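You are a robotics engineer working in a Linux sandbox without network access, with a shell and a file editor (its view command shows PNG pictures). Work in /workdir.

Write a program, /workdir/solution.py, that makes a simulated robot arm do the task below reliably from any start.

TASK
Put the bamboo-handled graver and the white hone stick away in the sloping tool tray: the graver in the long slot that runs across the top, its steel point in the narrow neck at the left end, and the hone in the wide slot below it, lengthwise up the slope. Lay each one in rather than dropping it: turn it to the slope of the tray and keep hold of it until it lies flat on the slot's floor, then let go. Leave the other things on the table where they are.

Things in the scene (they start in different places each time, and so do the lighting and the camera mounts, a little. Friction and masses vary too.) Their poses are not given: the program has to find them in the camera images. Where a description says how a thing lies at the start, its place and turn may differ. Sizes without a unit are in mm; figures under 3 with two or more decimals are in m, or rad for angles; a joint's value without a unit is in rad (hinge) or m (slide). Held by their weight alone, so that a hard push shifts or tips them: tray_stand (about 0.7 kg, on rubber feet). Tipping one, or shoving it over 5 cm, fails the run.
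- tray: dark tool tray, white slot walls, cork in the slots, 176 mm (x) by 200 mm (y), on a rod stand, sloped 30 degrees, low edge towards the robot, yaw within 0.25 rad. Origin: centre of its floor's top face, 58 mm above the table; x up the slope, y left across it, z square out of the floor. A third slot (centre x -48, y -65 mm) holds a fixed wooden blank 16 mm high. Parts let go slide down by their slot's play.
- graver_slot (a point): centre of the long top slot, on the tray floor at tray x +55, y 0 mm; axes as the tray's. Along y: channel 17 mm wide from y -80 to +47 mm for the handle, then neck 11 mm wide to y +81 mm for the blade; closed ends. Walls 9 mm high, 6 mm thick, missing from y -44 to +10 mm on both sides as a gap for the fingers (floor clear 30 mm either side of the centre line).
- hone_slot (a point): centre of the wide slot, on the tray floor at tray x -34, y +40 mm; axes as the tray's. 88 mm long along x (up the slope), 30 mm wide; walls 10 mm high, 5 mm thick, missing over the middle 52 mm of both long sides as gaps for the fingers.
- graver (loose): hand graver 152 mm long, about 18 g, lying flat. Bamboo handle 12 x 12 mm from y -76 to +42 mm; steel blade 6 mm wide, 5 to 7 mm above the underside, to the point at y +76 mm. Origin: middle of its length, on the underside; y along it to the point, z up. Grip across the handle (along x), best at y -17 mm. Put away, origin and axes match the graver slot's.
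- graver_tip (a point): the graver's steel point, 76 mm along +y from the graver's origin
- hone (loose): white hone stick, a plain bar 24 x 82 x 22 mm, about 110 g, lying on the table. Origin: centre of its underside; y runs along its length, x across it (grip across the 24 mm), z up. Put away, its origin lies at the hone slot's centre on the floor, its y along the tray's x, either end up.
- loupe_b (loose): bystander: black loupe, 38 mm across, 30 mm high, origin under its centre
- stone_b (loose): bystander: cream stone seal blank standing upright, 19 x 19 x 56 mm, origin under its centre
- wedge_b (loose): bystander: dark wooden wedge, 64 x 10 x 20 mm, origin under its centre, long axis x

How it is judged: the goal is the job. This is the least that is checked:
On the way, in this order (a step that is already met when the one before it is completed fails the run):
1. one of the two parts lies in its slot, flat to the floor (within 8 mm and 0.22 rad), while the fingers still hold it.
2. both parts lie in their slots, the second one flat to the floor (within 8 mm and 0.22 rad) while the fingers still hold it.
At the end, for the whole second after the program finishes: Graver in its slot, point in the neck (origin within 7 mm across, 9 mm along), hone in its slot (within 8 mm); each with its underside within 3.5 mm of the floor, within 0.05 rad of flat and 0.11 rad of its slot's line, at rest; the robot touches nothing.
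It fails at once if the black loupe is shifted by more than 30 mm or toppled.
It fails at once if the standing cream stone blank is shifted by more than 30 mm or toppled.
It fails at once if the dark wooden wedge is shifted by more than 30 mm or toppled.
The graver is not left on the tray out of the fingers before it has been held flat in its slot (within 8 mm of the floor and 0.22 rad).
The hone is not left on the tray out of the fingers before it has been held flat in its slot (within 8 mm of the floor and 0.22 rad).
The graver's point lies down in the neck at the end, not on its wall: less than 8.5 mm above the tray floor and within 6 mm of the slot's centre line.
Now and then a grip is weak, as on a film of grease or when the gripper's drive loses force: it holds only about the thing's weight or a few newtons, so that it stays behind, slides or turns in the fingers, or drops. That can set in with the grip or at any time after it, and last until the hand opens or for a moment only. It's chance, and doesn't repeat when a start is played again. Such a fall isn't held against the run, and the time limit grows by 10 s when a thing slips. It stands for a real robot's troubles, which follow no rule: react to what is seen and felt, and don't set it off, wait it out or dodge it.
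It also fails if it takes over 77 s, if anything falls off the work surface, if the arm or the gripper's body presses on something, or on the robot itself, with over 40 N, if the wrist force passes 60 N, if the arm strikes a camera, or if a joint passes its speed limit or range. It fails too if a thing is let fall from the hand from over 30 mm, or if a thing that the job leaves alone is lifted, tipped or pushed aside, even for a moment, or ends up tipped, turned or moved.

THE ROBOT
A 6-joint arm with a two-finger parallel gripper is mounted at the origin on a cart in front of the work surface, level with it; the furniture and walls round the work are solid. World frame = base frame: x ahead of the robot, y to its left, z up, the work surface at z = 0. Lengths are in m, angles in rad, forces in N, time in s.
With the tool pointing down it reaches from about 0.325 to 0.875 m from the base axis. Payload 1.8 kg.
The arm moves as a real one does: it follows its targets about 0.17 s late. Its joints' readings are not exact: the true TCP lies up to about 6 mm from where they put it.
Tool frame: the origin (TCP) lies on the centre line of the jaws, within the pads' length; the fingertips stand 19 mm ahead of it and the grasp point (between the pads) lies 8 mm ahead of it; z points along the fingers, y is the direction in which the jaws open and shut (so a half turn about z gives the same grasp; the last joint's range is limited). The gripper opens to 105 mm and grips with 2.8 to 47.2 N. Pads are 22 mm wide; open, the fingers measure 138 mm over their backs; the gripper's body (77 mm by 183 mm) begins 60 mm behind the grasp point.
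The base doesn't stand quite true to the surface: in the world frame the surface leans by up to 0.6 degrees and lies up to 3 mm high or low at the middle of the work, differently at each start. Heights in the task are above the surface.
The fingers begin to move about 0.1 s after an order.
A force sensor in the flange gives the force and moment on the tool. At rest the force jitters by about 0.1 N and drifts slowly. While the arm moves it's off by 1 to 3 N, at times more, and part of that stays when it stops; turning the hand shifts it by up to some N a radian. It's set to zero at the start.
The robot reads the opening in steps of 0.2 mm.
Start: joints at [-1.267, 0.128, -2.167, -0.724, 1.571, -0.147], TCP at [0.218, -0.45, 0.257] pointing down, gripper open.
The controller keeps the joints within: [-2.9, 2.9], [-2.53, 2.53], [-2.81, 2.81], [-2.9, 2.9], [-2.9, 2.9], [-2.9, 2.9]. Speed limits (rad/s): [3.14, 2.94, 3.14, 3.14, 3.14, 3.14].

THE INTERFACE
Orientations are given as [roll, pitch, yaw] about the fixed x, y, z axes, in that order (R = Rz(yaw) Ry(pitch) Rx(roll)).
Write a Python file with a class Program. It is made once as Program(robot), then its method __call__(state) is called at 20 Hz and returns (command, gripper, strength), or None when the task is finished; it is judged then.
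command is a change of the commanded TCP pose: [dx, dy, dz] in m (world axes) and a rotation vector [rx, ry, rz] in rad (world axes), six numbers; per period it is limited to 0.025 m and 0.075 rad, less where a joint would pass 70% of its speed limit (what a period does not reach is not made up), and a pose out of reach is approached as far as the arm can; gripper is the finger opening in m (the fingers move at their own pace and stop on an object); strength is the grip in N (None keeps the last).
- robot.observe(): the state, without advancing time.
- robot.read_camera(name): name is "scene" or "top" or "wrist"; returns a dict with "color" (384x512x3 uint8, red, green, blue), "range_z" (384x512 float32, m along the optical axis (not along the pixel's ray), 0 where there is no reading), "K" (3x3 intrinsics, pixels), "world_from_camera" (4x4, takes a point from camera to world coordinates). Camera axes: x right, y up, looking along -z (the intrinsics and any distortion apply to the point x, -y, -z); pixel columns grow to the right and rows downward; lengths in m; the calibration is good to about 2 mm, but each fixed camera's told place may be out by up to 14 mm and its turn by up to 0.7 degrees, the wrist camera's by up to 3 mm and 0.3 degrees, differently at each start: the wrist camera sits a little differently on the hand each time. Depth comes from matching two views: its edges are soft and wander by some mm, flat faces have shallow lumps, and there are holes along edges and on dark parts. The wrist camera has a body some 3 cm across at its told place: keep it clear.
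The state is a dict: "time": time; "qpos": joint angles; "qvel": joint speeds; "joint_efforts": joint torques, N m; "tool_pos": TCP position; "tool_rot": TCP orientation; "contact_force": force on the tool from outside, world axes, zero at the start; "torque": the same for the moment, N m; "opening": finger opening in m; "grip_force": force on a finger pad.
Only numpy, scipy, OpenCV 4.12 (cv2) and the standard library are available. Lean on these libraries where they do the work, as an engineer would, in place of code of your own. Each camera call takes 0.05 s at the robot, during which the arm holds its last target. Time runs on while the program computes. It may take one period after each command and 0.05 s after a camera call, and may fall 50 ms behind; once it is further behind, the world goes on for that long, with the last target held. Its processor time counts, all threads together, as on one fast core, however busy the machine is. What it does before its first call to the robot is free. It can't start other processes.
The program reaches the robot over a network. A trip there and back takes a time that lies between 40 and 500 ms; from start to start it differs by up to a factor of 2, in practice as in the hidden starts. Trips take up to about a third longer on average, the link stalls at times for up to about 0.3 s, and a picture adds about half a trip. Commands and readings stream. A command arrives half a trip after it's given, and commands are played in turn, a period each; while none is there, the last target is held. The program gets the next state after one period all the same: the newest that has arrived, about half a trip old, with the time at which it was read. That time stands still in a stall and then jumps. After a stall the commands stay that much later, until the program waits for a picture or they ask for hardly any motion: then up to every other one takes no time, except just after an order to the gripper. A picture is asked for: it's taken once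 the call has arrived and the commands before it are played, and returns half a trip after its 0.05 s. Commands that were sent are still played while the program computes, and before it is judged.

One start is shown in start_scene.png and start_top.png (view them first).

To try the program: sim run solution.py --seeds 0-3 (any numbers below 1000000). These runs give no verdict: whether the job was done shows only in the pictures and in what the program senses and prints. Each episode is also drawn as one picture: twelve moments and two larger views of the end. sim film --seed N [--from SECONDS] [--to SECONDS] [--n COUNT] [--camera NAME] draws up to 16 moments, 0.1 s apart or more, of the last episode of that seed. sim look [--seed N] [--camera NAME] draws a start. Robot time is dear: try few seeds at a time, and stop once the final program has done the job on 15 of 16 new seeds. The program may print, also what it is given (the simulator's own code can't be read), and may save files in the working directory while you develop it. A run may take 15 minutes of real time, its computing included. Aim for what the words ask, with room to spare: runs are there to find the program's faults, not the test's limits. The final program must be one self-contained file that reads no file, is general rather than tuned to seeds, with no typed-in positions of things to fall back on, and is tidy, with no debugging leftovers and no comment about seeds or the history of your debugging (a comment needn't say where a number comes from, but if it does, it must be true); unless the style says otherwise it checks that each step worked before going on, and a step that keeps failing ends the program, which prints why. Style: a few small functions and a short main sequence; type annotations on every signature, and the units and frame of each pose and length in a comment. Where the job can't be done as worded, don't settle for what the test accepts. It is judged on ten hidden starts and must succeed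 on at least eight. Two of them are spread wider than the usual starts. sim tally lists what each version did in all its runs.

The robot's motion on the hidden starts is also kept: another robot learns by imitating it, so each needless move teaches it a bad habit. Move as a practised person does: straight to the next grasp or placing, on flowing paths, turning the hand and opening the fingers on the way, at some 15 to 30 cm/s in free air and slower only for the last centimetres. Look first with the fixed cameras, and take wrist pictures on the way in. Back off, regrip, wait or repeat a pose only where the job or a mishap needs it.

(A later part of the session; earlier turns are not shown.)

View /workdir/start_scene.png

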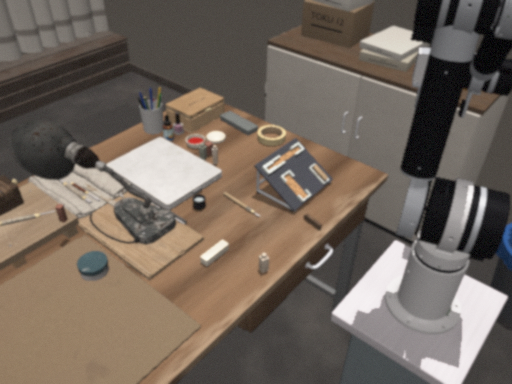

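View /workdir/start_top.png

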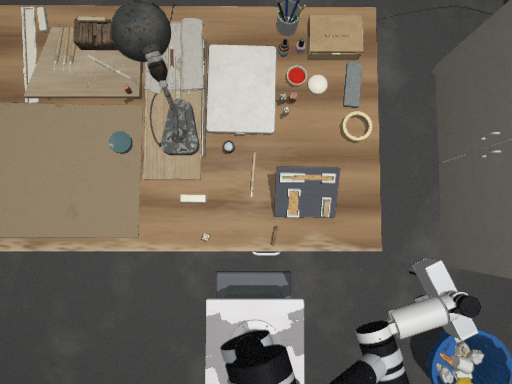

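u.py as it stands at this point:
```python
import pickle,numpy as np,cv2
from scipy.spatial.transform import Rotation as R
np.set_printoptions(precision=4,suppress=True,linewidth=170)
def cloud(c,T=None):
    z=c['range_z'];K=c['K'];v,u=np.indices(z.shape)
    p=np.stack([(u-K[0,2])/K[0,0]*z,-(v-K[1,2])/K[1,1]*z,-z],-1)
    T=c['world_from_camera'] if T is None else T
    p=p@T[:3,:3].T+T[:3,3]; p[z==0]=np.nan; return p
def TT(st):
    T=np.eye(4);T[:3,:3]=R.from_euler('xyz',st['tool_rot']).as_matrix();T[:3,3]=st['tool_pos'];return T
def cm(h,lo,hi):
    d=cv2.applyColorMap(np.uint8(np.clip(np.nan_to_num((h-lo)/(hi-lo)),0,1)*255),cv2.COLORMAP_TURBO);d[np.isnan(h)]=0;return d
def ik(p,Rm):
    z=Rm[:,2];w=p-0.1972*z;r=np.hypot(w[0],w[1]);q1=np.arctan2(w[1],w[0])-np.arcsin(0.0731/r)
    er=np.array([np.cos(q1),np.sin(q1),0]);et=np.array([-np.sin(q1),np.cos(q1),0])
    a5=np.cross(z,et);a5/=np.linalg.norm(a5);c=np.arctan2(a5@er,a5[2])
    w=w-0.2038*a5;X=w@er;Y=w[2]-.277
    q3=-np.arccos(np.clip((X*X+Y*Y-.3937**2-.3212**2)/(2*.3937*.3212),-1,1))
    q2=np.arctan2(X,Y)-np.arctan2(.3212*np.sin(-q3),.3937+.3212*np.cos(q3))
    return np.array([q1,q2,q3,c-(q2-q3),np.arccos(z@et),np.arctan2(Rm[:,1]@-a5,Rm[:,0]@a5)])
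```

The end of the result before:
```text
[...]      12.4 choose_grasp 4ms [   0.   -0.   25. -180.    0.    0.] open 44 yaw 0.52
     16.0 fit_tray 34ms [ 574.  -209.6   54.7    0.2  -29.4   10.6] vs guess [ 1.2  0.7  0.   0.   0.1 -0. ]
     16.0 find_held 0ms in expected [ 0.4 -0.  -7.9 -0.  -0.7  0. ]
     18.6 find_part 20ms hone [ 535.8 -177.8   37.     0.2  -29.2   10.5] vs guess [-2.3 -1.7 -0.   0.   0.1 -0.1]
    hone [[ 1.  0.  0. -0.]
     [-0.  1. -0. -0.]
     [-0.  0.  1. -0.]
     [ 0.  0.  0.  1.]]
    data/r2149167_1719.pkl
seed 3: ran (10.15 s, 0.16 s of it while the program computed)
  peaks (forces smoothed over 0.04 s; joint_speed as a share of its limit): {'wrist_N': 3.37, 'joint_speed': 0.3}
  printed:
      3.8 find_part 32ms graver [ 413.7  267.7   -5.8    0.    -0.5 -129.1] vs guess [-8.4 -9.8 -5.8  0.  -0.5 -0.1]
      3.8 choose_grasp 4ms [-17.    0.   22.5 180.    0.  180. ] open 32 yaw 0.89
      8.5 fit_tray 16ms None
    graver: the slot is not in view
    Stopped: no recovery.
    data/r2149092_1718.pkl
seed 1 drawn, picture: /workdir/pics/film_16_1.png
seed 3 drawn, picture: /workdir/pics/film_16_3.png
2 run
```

View /workdir/pics/film_16_1.png

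```bash
cd /workdir; cat > pics.py <<'E'
from u import *
import sys
rows=[]
for f in sys.argv[1:]:
    d=pickle.load(open(f,'rb'))
    for n,c in d['pics'][2:]:
        z=c['range_z'].copy();z[z==0]=np.nan
        rows.append(np.vstack([c['color'][...,::-1],cm(-z,-.3,-.11)]))
rows+=[rows[0]*0]*(-len(rows)%4)
cv2.imwrite('m.png',np.vstack([np.hstack(rows[i:i+4]) for i in range(0,len(rows),4)]))
E
python3 pics.py data/r2149167_1719.pkl data/r2149092_1718.pkl
cat > trace.py <<'E'
from u import *
import sys
np.set_printoptions(precision=1,suppress=True)
d=pickle.load(open(sys.argv[1],'rb'));ph=sys.argv[2].split(',')
for i,(st,T,p,o,s) in enumerate(d['log']):
    if p in ph:
        j=i
        while j+1<len(d['log']) and d['log'][j+1][2]==p:j+=1
        E=d['log'][j][1];f=lambda x:E[:3,:3].T@x
        print('%.2f %s'%(st['time'],p),'cmd',f(T[:3,3]-E[:3,3])*1000,'act',f(st['tool_pos']-E[:3,3])*1000,'rot',np.degrees(R.from_matrix(E[:3,:3].T@TT(st)[:3,:3]).as_rotvec()),'F',f(st['contact_force']),'o %.1f g %.1f'%(st['opening']*1000,st['grip_force']),s)
E
python3 trace.py data/r2149167_1719.pkl pick,lay_in
```

View /workdir/m.png

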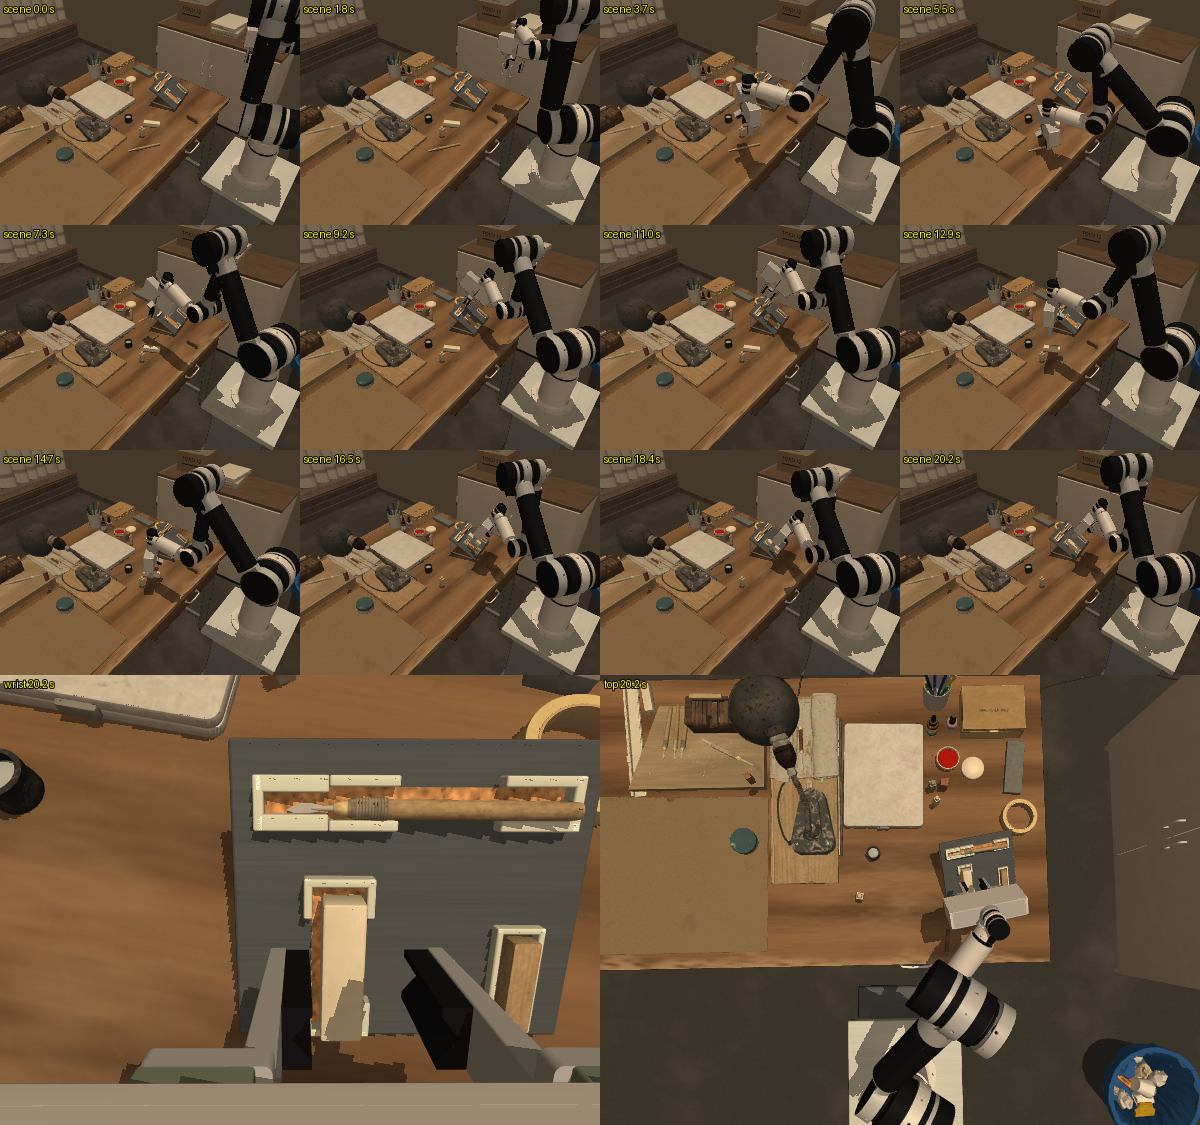

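```text
3.50 pick cmd [  -6.6   15.7 -119. ] act [   9.1  -13.6 -130.3] rot [ 0.9 -0.2 -2.9] F [2.8 4.5 0.7] o 60.1 g 0.0 25.0
3.80 pick cmd [  -6.3   15.2 -116.8] act [  -6.5   12.4 -123.7] rot [ 0.8 -0.2 -0.6] F [2.8 3.6 0.2] o 60.1 g 0.0 25.0
3.85 pick cmd [  -5.8   13.9 -111.7] act [  -6.6   13.2 -123. ] rot [ 0.7 -0.1 -0.5] F [2.8 3.9 0.3] o 60.1 g 0.0 25.0
3.90 pick cmd [  -5.    11.9 -103.3] act [  -6.5   13.7 -122.4] rot [ 0.7 -0.1 -0.5] F [ 3.3  4.2 -0.1] o 60.1 g 0.0 25.0
3.94 pick cmd [ -3.9   9.1 -92. ] act [  -6.4   14.1 -121.9] rot [ 0.7 -0.  -0.5] F [3.2 3.8 0.2] o 60.1 g 0.0 25.0
3.99 pick cmd [ -2.6   6.1 -79.4] act [  -6.4   14.3 -121.5] rot [ 0.6  0.  -0.5] F [ 3.1  4.3 -0.1] o 56.9 g 0.0 25.0
4.03 pick cmd [ -1.5   3.5 -67.2] act [  -6.4   14.2 -121. ] rot [ 0.7  0.  -0.5] F [ 3.4  3.9 -0.1] o 50.9 g 0.0 25.0
4.08 pick cmd [ -0.7   1.6 -56.5] act [  -6.6   13.9 -120. ] rot [ 0.7 -0.1 -0.5] F [ 3.3  4.  -0.6] o 42.4 g 0.0 25.0
4.15 pick cmd [ -0.2   0.5 -47.4] act [  -7.4   13.2 -116.4] rot [ 0.9 -0.2 -0.5] F [ 3.3  3.6 -1.3] o 34.6 g 0.0 25.0
4.20 pick cmd [ -0.    0.1 -39.6] act [  -8.1   12.4 -110.9] rot [ 1.  -0.3 -0.6] F [ 3.5  4.3 -1.2] o 33.0 g 0.0 25.0
4.24 pick cmd [ -0.    0.  -32.4] act [  -8.2   11.1 -104.1] rot [ 1.  -0.3 -0.7] F [ 3.   4.1 -0.9] o 32.4 g 0.0 25.0
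4.30 pick cmd [ -0.    0.  -25.6] act [ -7.3   8.8 -91.7] rot [ 0.9 -0.2 -0.6] F [ 2.7  3.5 -0.5] o 32.2 g 0.0 25.0
4.34 pick cmd [ -0.    0.  -19.5] act [ -6.2   7.1 -81.5] rot [ 0.7 -0.1 -0.6] F [ 3.2  3.4 -0.6] o 32.0 g 0.0 25.0
4.40 pick cmd [ -0.    0.  -14.5] act [ -4.5   5.4 -67.2] rot [ 0.4  0.2 -0.5] F [ 3.   3.8 -1.1] o 32.0 g 0.0 25.0
4.44 pick cmd [ -0.    0.  -10.7] act [ -3.2   4.8 -57.7] rot [ 0.2  0.3 -0.4] F [ 3.6  3.4 -0.3] o 32.0 g 0.0 25.0
4.49 pick cmd [-0.  0. -8.] act [ -1.8   4.6 -47.6] rot [ 0.   0.5 -0.4] F [ 2.6  4.  -0.1] o 32.0 g 0.0 25.0
4.55 pick cmd [-0.   0.  -5.8] act [ -0.6   4.7 -37.5] rot [-0.1  0.6 -0.3] F [ 2.4  3.  -0.5] o 32.0 g 0.0 25.0
4.60 pick cmd [-0.   0.  -3.9] act [  0.3   5.2 -30. ] rot [-0.2  0.7 -0.3] F [ 3.   2.9 -0.5] o 32.0 g 0.0 25.0
4.65 pick cmd [-0.   0.  -2.3] act [  1.2   5.9 -23.2] rot [-0.3  0.7 -0.3] F [ 3.4  2.8 -0.3] o 32.0 g 0.0 25.0
4.70 pick cmd [-0.   0.  -1.1] act [  2.1   6.7 -17.2] rot [-0.4  0.8 -0.3] F [3.8 3.3 0.7] o 32.0 g 0.0 25.0
4.75 pick cmd [-0.   0.  -0.4] act [  2.6   7.1 -12.4] rot [-0.5  0.9 -0.3] F [ 2.7  3.8 -0.2] o 32.0 g 0.0 25.0
4.79 pick cmd [-0.   0.  -0.1] act [ 2.6  7.1 -9.3] rot [-0.5  0.9 -0.4] F [ 3.5  4.1 -0.1] o 32.0 g 0.0 25.0
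4.84 pick cmd [0. 0. 0.] act [ 2.   6.6 -6.6] rot [-0.4  0.8 -0.4] F [3.1 3.8 0.1] o 32.0 g 0.0 25.0
4.88 pick cmd [0. 0. 0.] act [ 1.7  5.8 -5.4] rot [-0.4  0.7 -0.4] F [ 3.   3.7 -0.3] o 32.0 g 0.0 25.0
4.95 pick cmd [0. 0. 0.] act [ 0.9  3.7 -3.7] rot [-0.2  0.5 -0.3] F [3.7 3.7 0. ] o 32.0 g 0.0 25.0
5.00 pick cmd [0. 0. 0.] act [ 0.7  2.6 -2.8] rot [-0.1  0.4 -0.2] F [ 3.8  3.9 -0.3] o 32.0 g 0.0 25.0
5.05 pick cmd [0. 0. 0.] act [ 0.6  1.7 -2.1] rot [-0.1  0.3 -0.1] F [ 3.4  4.2 -0.1] o 32.0 g 0.0 25.0
5.10 pick cmd [0. 0. 0.] act [ 0.6  1.1 -1.6] rot [-0.1  0.2 -0.1] F [2.8 4.2 0.4] o 32.0 g 0.0 25.0
5.13 pick cmd [0. 0. 0.] act [ 0.5  0.7 -1.4] rot [-0.   0.2 -0.1] F [ 2.7  3.8 -0.3] o 32.0 g 0.0 25.0
5.19 pick cmd [0. 0. 0.] act [ 0.5  0.3 -1.4] rot [-0.   0.2 -0. ] F [ 3.2  4.1 -0.6] o 32.0 g 0.0 25.0
5.23 pick cmd [0. 0. 0.] act [ 0.4  0.  -1.4] rot [ 0.   0.1 -0. ] F [ 2.7  4.3 -0.4] o 32.0 g 0.0 25.0
5.30 pick cmd [0. 0. 0.] act [ 0.3 -0.3 -1.4] rot [0.  0.1 0. ] F [ 3.2  3.9 -0.2] o 30.6 g 0.0 25.0
5.35 pick cmd [0. 0. 0.] act [ 0.3 -0.4 -1.4] rot [0.  0.1 0. ] F [ 3.1  4.1 -0. ] o 24.3 g 0.0 25.0
5.40 pick cmd [0. 0. 0.] act [ 0.3 -0.4 -1.4] rot [0.  0.1 0. ] F [ 3.3  4.  -0.3] o 15.9 g 0.0 25.0
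7.80 lay_in cmd [ -2.1 -17.4 -49.9] act [-40.8 -21.6 -48.3] rot [-2.   0.6  5.1] F [ 0.8  3.3 -3.3] o 10.9 g 25.0 25.0
8.07 lay_in cmd [ -2.  -16.9 -48.9] act [ -3.9 -17.5 -51. ] rot [0.3 0.8 2.2] F [-0.4  3.5 -1.7] o 10.9 g 25.0 25.0
8.12 lay_in cmd [ -1.9 -15.8 -46.5] act [ -2.9 -17.9 -51.3] rot [0.4 0.8 2. ] F [ 0.3  2.7 -1.4] o 10.9 g 25.0 25.0
8.18 lay_in cmd [ -1.6 -13.9 -42.6] act [ -2.6 -18.2 -51.3] rot [0.5 0.8 1.9] F [-0.2  2.9 -1.8] o 10.9 g 25.0 25.0
8.21 lay_in cmd [ -1.3 -11.3 -37.3] act [ -2.5 -18.4 -51.4] rot [0.5 0.8 1.8] F [-0.2  3.3 -1.4] o 10.9 g 25.0 25.0
8.28 lay_in cmd [ -0.9  -8.4 -31.3] act [ -2.4 -18.5 -51.2] rot [0.5 0.8 1.7] F [-0.1  3.5 -1.7] o 10.9 g 25.0 25.0
8.30 lay_in cmd [ -0.6  -5.6 -25.4] act [ -2.3 -18.6 -51.1] rot [0.6 0.8 1.7] F [-0.1  3.1 -2. ] o 10.9 g 25.0 25.0
8.38 lay_in cmd [ -0.3  -3.2 -20.4] act [ -2.  -18.3 -50.1] rot [0.6 0.8 1.6] F [ 0.   3.  -2.5] o 10.9 g 25.0 25.0
8.43 lay_in cmd [ -0.1  -1.5 -16.9] act [ -1.6 -17.6 -48.3] rot [0.6 0.8 1.4] F [ 0.3  3.  -2.2] o 10.9 g 25.0 25.0
8.47 lay_in cmd [  0.1  -0.5 -14.8] act [ -1.2 -16.2 -45.2] rot [0.6 0.8 1.3] F [ 0.2  2.7 -1.6] o 10.9 g 25.0 25.0
8.53 lay_in cmd [  0.1  -0.1 -14. ] act [ -0.8 -14.  -40.7] rot [0.5 0.7 1.1] F [ 0.1  3.1 -1.9] o 10.9 g 25.0 25.0
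8.57 lay_in cmd [  0.1  -0.  -13.8] act [ -0.5 -11.  -35. ] rot [0.4 0.6 0.9] F [ 0.4  2.7 -1.3] o 10.9 g 25.0 25.0
8.61 lay_in cmd [  0.1  -0.  -13.8] act [ -0.4  -8.7 -30.9] rot [0.3 0.4 0.7] F [-0.5  3.  -1.2] o 10.9 g 25.0 6.0
8.68 lay_in cmd [  0.1  -0.  -13.8] act [ -0.3  -4.3 -23.1] rot [0.  0.2 0.5] F [ 0.5  3.6 -0.9] o 10.9 g 25.0 6.0
8.72 lay_in cmd [  0.1  -0.  -13.8] act [ -0.3  -1.5 -18.4] rot [-0.2  0.1  0.4] F [ 0.3  3.2 -0.6] o 10.9 g 25.0 6.0
8.78 lay_in cmd [  0.1   0.  -13.7] act [ -0.3   0.2 -15.3] rot [-0.2 -0.   0.3] F [ 0.3  3.3 -0.7] o 11.1 g 6.0 6.0
8.82 lay_in cmd [  0.1   0.  -13.4] act [ -0.1   0.9 -13.9] rot [-0.2 -0.   0.2] F [ 0.6  3.2 -1.4] o 11.1 g 6.0 6.0
8.86 lay_in cmd [  0.1   0.  -12.7] act [  0.    0.9 -13.6] rot [-0.2 -0.   0.2] F [ 0.5  3.3 -1.6] o 11.1 g 6.0 6.0
8.92 lay_in cmd [  0.1   0.  -11.4] act [  0.3   0.3 -13.9] rot [-0.1  0.   0.1] F [ 0.1  3.3 -1.9] o 11.1 g 6.0 6.0
8.97 lay_in cmd [ 0.1  0.  -9.7] act [  0.5  -0.1 -14.1] rot [-0.1  0.1  0. ] F [ 0.4  2.9 -1.7] o 11.1 g 6.0 6.0
9.03 lay_in cmd [ 0.1  0.  -7.8] act [  0.6  -0.2 -14.2] rot [-0.1  0.1  0. ] F [ 0.3  3.  -1.4] o 11.1 g 6.0 6.0
9.07 lay_in cmd [ 0.1  0.  -5.8] act [  0.6  -0.3 -14.2] rot [-0.   0.1  0. ] F [-0.   3.2 -1.5] o 11.1 g 6.0 6.0
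9.11 lay_in cmd [ 0.   0.  -3.9] act [  0.8  -0.5 -14.3] rot [-0.   0.1  0. ] F [ 0.6  3.1 -1.5] o 11.1 g 6.0 6.0
9.17 lay_in cmd [ 0.   0.  -2.3] act [  1.1  -1.1 -14.6] rot [ 0.1  0.2 -0. ] F [ 0.5  3.2 -1.9] o 11.1 g 6.0 6.0
9.22 lay_in cmd [ 0.   0.  -1.1] act [  1.6  -1.6 -14.3] rot [ 0.1  0.3 -0.1] F [ 0.2  2.5 -2. ] o 11.1 g 6.0 6.0
9.28 lay_in cmd [ 0.   0.  -0.4] act [  2.1  -1.5 -13.1] rot [ 0.2  0.3 -0.1] F [-0.2  3.  -1.7] o 11.1 g 6.0 6.0
9.32 lay_in cmd [ 0.   0.  -0.1] act [  2.5  -1.1 -11.4] rot [ 0.2  0.3 -0.1] F [-0.   3.  -2.1] o 11.1 g 6.0 6.0
9.38 lay_in cmd [0. 0. 0.] act [ 2.9 -0.3 -9.3] rot [0.1 0.2 0. ] F [ 1.1  3.4 -2. ] o 11.1 g 6.0 6.0
9.43 lay_in cmd [0. 0. 0.] act [ 3.3  0.4 -7.2] rot [0.1 0.2 0.1] F [-0.3  3.1 -2.6] o 11.1 g 6.0 6.0
12.47 pick cmd [   1.6   -1.4 -116.9] act [   1.2   26.8 -120.7] rot [-0.9  3.5 10.1] F [ 4.  -5.6 -0.1] o 60.1 g 0.0 25.0
12.79 pick cmd [   1.5   -1.3 -114.7] act [   0.3    3.3 -118.5] rot [-0.4  1.1  0.5] F [ 4.3 -6.2 -0.2] o 60.1 g 0.0 25.0
12.83 pick cmd [   1.4   -1.2 -109.4] act [   0.4    2.4 -118.2] rot [-0.4  1.   0.3] F [ 4.6 -5.9  0. ] o 60.1 g 0.0 25.0
12.88 pick cmd [   1.2   -1.  -100.7] act [   0.5    1.8 -118.1] rot [-0.4  0.9  0.1] F [ 4.9 -6.1  0.1] o 60.1 g 0.0 25.0
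12.94 pick cmd [  0.9  -0.8 -89.1] act [   0.7    0.9 -117.9] rot [-0.4  0.9 -0.1] F [ 4.9 -6.  -0.1] o 60.1 g 0.0 25.0
12.99 pick cmd [  0.6  -0.5 -76.3] act [   0.9    0.4 -117.8] rot [-0.4  0.9 -0.2] F [ 4.9 -5.7 -0.3] o 57.9 g 0.0 25.0
13.03 pick cmd [  0.3  -0.3 -64.3] act [   0.9    0.  -117.7] rot [-0.4  0.8 -0.2] F [ 4.7 -6.  -0.5] o 52.3 g 0.0 25.0
13.09 pick cmd [  0.1  -0.1 -53.8] act [   0.8   -0.4 -116.9] rot [-0.4  0.8 -0.2] F [ 4.8 -6.7 -0.1] o 46.4 g 0.0 25.0
13.14 pick cmd [  0.  -0. -45.] act [   1.8    0.2 -114.9] rot [-0.6  1.1 -0.3] F [ 4.8 -6.8 -2.3] o 44.8 g 0.0 25.0
13.19 pick cmd [  0.   -0.  -37.4] act [   2.4    0.6 -109.2] rot [-0.7  1.2 -0.3] F [ 4.5 -6.7 -1.7] o 44.2 g 0.0 25.0
13.24 pick cmd [  0.   -0.  -30.3] act [   2.6    0.7 -100.1] rot [-0.6  1.1 -0.3] F [ 5.6 -5.9 -1.3] o 44.0 g 0.0 25.0
13.29 pick cmd [  0.   -0.  -23.7] act [  2.4   0.6 -88.6] rot [-0.5  0.9 -0.3] F [ 5.3 -6.6 -0.6] o 44.0 g 0.0 25.0
13.34 pick cmd [  0.  -0. -18.] act [  1.8   0.2 -76.2] rot [-0.3  0.6 -0.3] F [ 5.2 -5.6  0.3] o 44.0 g 0.0 25.0
13.39 pick cmd [  0.   -0.  -13.3] act [  1.1  -0.2 -64.4] rot [-0.1  0.3 -0.3] F [ 4.7 -7.1  0.8] o 44.0 g 0.0 25.0
13.44 pick cmd [ 0.  -0.  -9.9] act [  0.5  -0.6 -53.8] rot [ 0.   0.1 -0.3] F [ 3.4 -6.   0.8] o 44.0 g 0.0 25.0
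13.47 pick cmd [ 0.  -0.  -7.3] act [  0.3  -0.8 -47.5] rot [ 0.1  0.  -0.3] F [ 3.7 -6.1  0.1] o 44.0 g 0.0 25.0
13.53 pick cmd [ 0.  -0.  -5.2] act [ -0.2  -1.1 -37.9] rot [ 0.1 -0.1 -0.3] F [ 4.5 -6.4  0.3] o 44.0 g 0.0 25.0
13.59 pick cmd [ 0.  -0.  -3.4] act [ -0.9  -1.6 -29.5] rot [ 0.2 -0.1 -0.3] F [ 4.2 -5.6  0.3] o 44.0 g 0.0 25.0
13.63 pick cmd [ 0.  -0.  -1.9] act [ -1.4  -1.9 -24.1] rot [ 0.2 -0.2 -0.3] F [ 4.5 -5.7  0.4] o 44.0 g 0.0 25.0
13.68 pick cmd [ 0.  -0.  -0.9] act [ -2.1  -2.4 -18.4] rot [ 0.3 -0.3 -0.3] F [ 4.9 -5.7  0.5] o 44.0 g 0.0 25.0
13.73 pick cmd [ 0.  -0.  -0.3] act [ -2.8  -2.8 -13.7] rot [ 0.3 -0.4 -0.3] F [ 4.6 -6.4  0.4] o 44.0 g 0.0 25.0
13.78 pick cmd [ 0. -0. -0.] act [ -3.1  -3.1 -10.2] rot [ 0.3 -0.4 -0.3] F [ 4.4 -6.   0.2] o 44.0 g 0.0 25.0
13.84 pick cmd [0. 0. 0.] act [-3.1 -3.  -7.1] rot [ 0.3 -0.3 -0.3] F [ 4.5 -6.2  0.8] o 44.0 g 0.0 25.0
13.89 pick cmd [0. 0. 0.] act [-2.3 -2.5 -5.4] rot [ 0.2 -0.2 -0.3] F [ 4.5 -5.9  0.4] o 44.0 g 0.0 25.0
13.94 pick cmd [0. 0. 0.] act [-1.6 -2.  -4. ] rot [ 0.2 -0.1 -0.3] F [ 4.6 -6.3  0.3] o 44.0 g 0.0 25.0
13.99 pick cmd [0. 0. 0.] act [-1.1 -1.6 -2.8] rot [ 0.1 -0.1 -0.3] F [ 5.  -5.9 -0.2] o 44.0 g 0.0 25.0
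14.03 pick cmd [0. 0. 0.] act [-0.7 -1.4 -2.1] rot [ 0.1 -0.  -0.2] F [ 4.8 -6.4  0.1] o 44.0 g 0.0 25.0
14.09 pick cmd [0. 0. 0.] act [-0.5 -1.2 -1.5] rot [ 0.1  0.  -0.2] F [ 4.4 -6.3 -0.4] o 44.0 g 0.0 25.0
14.14 pick cmd [0. 0. 0.] act [-0.2 -1.  -1.3] rot [ 0.   0.1 -0.2] F [ 4.3 -6.4 -0.2] o 44.0 g 0.0 25.0
14.18 pick cmd [0. 0. 0.] act [-0.  -0.9 -1.3] rot [ 0.   0.1 -0.2] F [ 4.9 -5.8 -0.7] o 44.0 g 0.0 25.0
14.24 pick cmd [0. 0. 0.] act [ 0.2 -0.8 -1.4] rot [-0.   0.1 -0.2] F [ 4.7 -6.6 -0.3] o 44.0 g 0.0 25.0
14.29 pick cmd [0. 0. 0.] act [ 0.3 -0.7 -1.4] rot [-0.   0.1 -0.2] F [ 5.  -6.7 -0.5] o 41.8 g 0.0 25.0
14.34 pick cmd [0. 0. 0.] act [ 0.4 -0.6 -1.4] rot [-0.   0.1 -0.2] F [ 4.5 -6.6 -0.3] o 35.0 g 0.0 25.0
14.37 pick cmd [0. 0. 0.] act [ 0.4 -0.6 -1.3] rot [-0.   0.1 -0.2] F [ 4.4 -6.4 -0. ] o 30.8 g 0.0 25.0
16.03 lay_in cmd [ 15.3   0.6 -38.3] act [ 35.7 -42.7 -39.5] rot [ 0.  -5.3 -3.9] F [ 0.4 -5.7 -0.3] o 23.3 g 25.0 25.0
16.37 lay_in cmd [ 14.7   0.6 -37.4] act [ 14.9  -0.1 -38.8] rot [-0.   0.3  0.1] F [ 0.3 -5.4 -0.6] o 23.3 g 25.0 25.0
16.41 lay_in cmd [ 13.3   0.5 -35.2] act [ 15.5   0.5 -39.4] rot [-0.1  0.5  0.1] F [ 0.6 -5.6 -0.8] o 23.3 g 25.0 25.0
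16.47 lay_in cmd [ 10.9   0.4 -31.5] act [ 16.4   0.8 -40.1] rot [-0.1  0.8  0. ] F [ 0.6 -5.9 -0.4] o 23.3 g 25.0 25.0
16.52 lay_in cmd [  7.9   0.3 -26.7] act [ 16.8   0.8 -40.3] rot [-0.1  0.9 -0. ] F [ 0.2 -5.9 -0.5] o 23.3 g 25.0 25.0
16.55 lay_in cmd [  4.9   0.2 -21.8] act [ 17.1   0.8 -40.4] rot [-0.1  0.9 -0.1] F [ 0.3 -6.3 -0.7] o 23.3 g 25.0 25.0
16.61 lay_in cmd [  2.4   0.1 -17.9] act [ 17.    0.9 -40.1] rot [-0.1  1.  -0.1] F [ 0.7 -5.9 -0.8] o 23.3 g 25.0 25.0
16.67 lay_in cmd [  0.8   0.  -15.4] act [ 16.4   1.  -39. ] rot [-0.2  1.  -0.1] F [ 0.7 -5.7 -1.1] o 23.3 g 25.0 25.0
16.72 lay_in cmd [  0.1   0.  -14.2] act [ 15.3   1.  -36.9] rot [-0.1  1.  -0.1] F [ 1.  -6.1 -1.3] o 23.3 g 25.0 25.0
16.77 lay_in cmd [ -0.1   0.  -13.8] act [ 13.4   0.9 -33.7] rot [-0.1  0.9 -0.1] F [ 1.  -5.5 -1.2] o 23.3 g 25.0 25.0
16.82 lay_in cmd [ -0.2   0.  -13.8] act [ 10.7   0.6 -29.5] rot [ 0.   0.8 -0.1] F [ 0.6 -6.2 -0.9] o 23.3 g 25.0 25.0
16.87 lay_in cmd [ -0.2   0.  -13.8] act [  7.4   0.3 -24.8] rot [ 0.1  0.6 -0. ] F [ 0.8 -5.5  0. ] o 23.3 g 25.0 6.0
16.91 lay_in cmd [ -0.2   0.  -13.8] act [  4.7   0.1 -21.1] rot [0.1 0.4 0. ] F [ 0.7 -5.3  0.1] o 23.3 g 25.0 6.0
16.96 lay_in cmd [ -0.2   0.  -13.8] act [  1.8  -0.2 -17.3] rot [0.2 0.1 0.1] F [ 1.1 -5.4 -0.6] o 23.3 g 25.0 6.0
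17.02 lay_in cmd [ -0.2   0.  -13.7] act [ -0.3  -0.3 -14.6] rot [ 0.3 -0.   0.1] F [ 0.6 -5.7 -0.1] o 23.5 g 6.0 6.0
17.04 lay_in cmd [ -0.2   0.  -13.4] act [ -0.7  -0.3 -14. ] rot [ 0.3 -0.   0.1] F [ 0.3 -5.4 -0.2] o 23.5 g 6.0 6.0
17.12 lay_in cmd [ -0.2   0.  -12.7] act [ -0.6  -0.  -13.8] rot [0.2 0.  0.1] F [ 0.8 -5.7 -0.3] o 23.5 g 6.0 6.0
17.17 lay_in cmd [ -0.1   0.  -11.4] act [ -0.3   0.2 -14. ] rot [0.1 0.1 0.1] F [ 0.8 -5.7 -0.8] o 23.5 g 6.0 6.0
17.22 lay_in cmd [-0.1  0.  -9.7] act [ -0.2   0.4 -14.1] rot [0.1 0.1 0.1] F [ 0.8 -5.9 -0.8] o 23.5 g 6.0 6.0
17.27 lay_in cmd [-0.1  0.  -7.8] act [ -0.1   0.4 -14.1] rot [0.  0.1 0. ] F [ 0.8 -5.9 -0.5] o 23.5 g 6.0 6.0
17.32 lay_in cmd [-0.1  0.  -5.8] act [ -0.    0.6 -14.2] rot [0.  0.1 0. ] F [ 0.9 -6.  -0.6] o 23.5 g 6.0 6.0
17.37 lay_in cmd [-0.1  0.  -3.9] act [  0.2   0.8 -14.3] rot [-0.   0.1  0. ] F [ 0.7 -5.6  0. ] o 23.5 g 6.0 6.0
17.42 lay_in cmd [-0.   0.  -2.3] act [  0.8   1.3 -14.4] rot [-0.1  0.2 -0. ] F [ 0.6 -6.1 -0.7] o 23.5 g 6.0 6.0
17.47 lay_in cmd [-0.   0.  -1.1] act [  1.2   1.9 -14. ] rot [-0.2  0.3 -0.1] F [ 1.  -5.9 -0.8] o 23.5 g 6.0 6.0
17.52 lay_in cmd [-0.   0.  -0.4] act [  1.1   2.5 -12.9] rot [-0.2  0.3 -0.1] F [ 1.1 -5.8 -0.5] o 23.5 g 6.0 6.0
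17.52 lay_in cmd [-0.   0.  -0.1] act [  1.1   2.5 -12.9] rot [-0.2  0.3 -0.1] F [ 1.1 -5.8 -0.5] o 23.5 g 6.0 6.0
17.62 lay_in cmd [0. 0. 0.] act [ 0.1  3.4 -9.4] rot [-0.2  0.3  0.1] F [ 1.5 -8.3 -3.4] o 23.5 g 6.0 6.0
```

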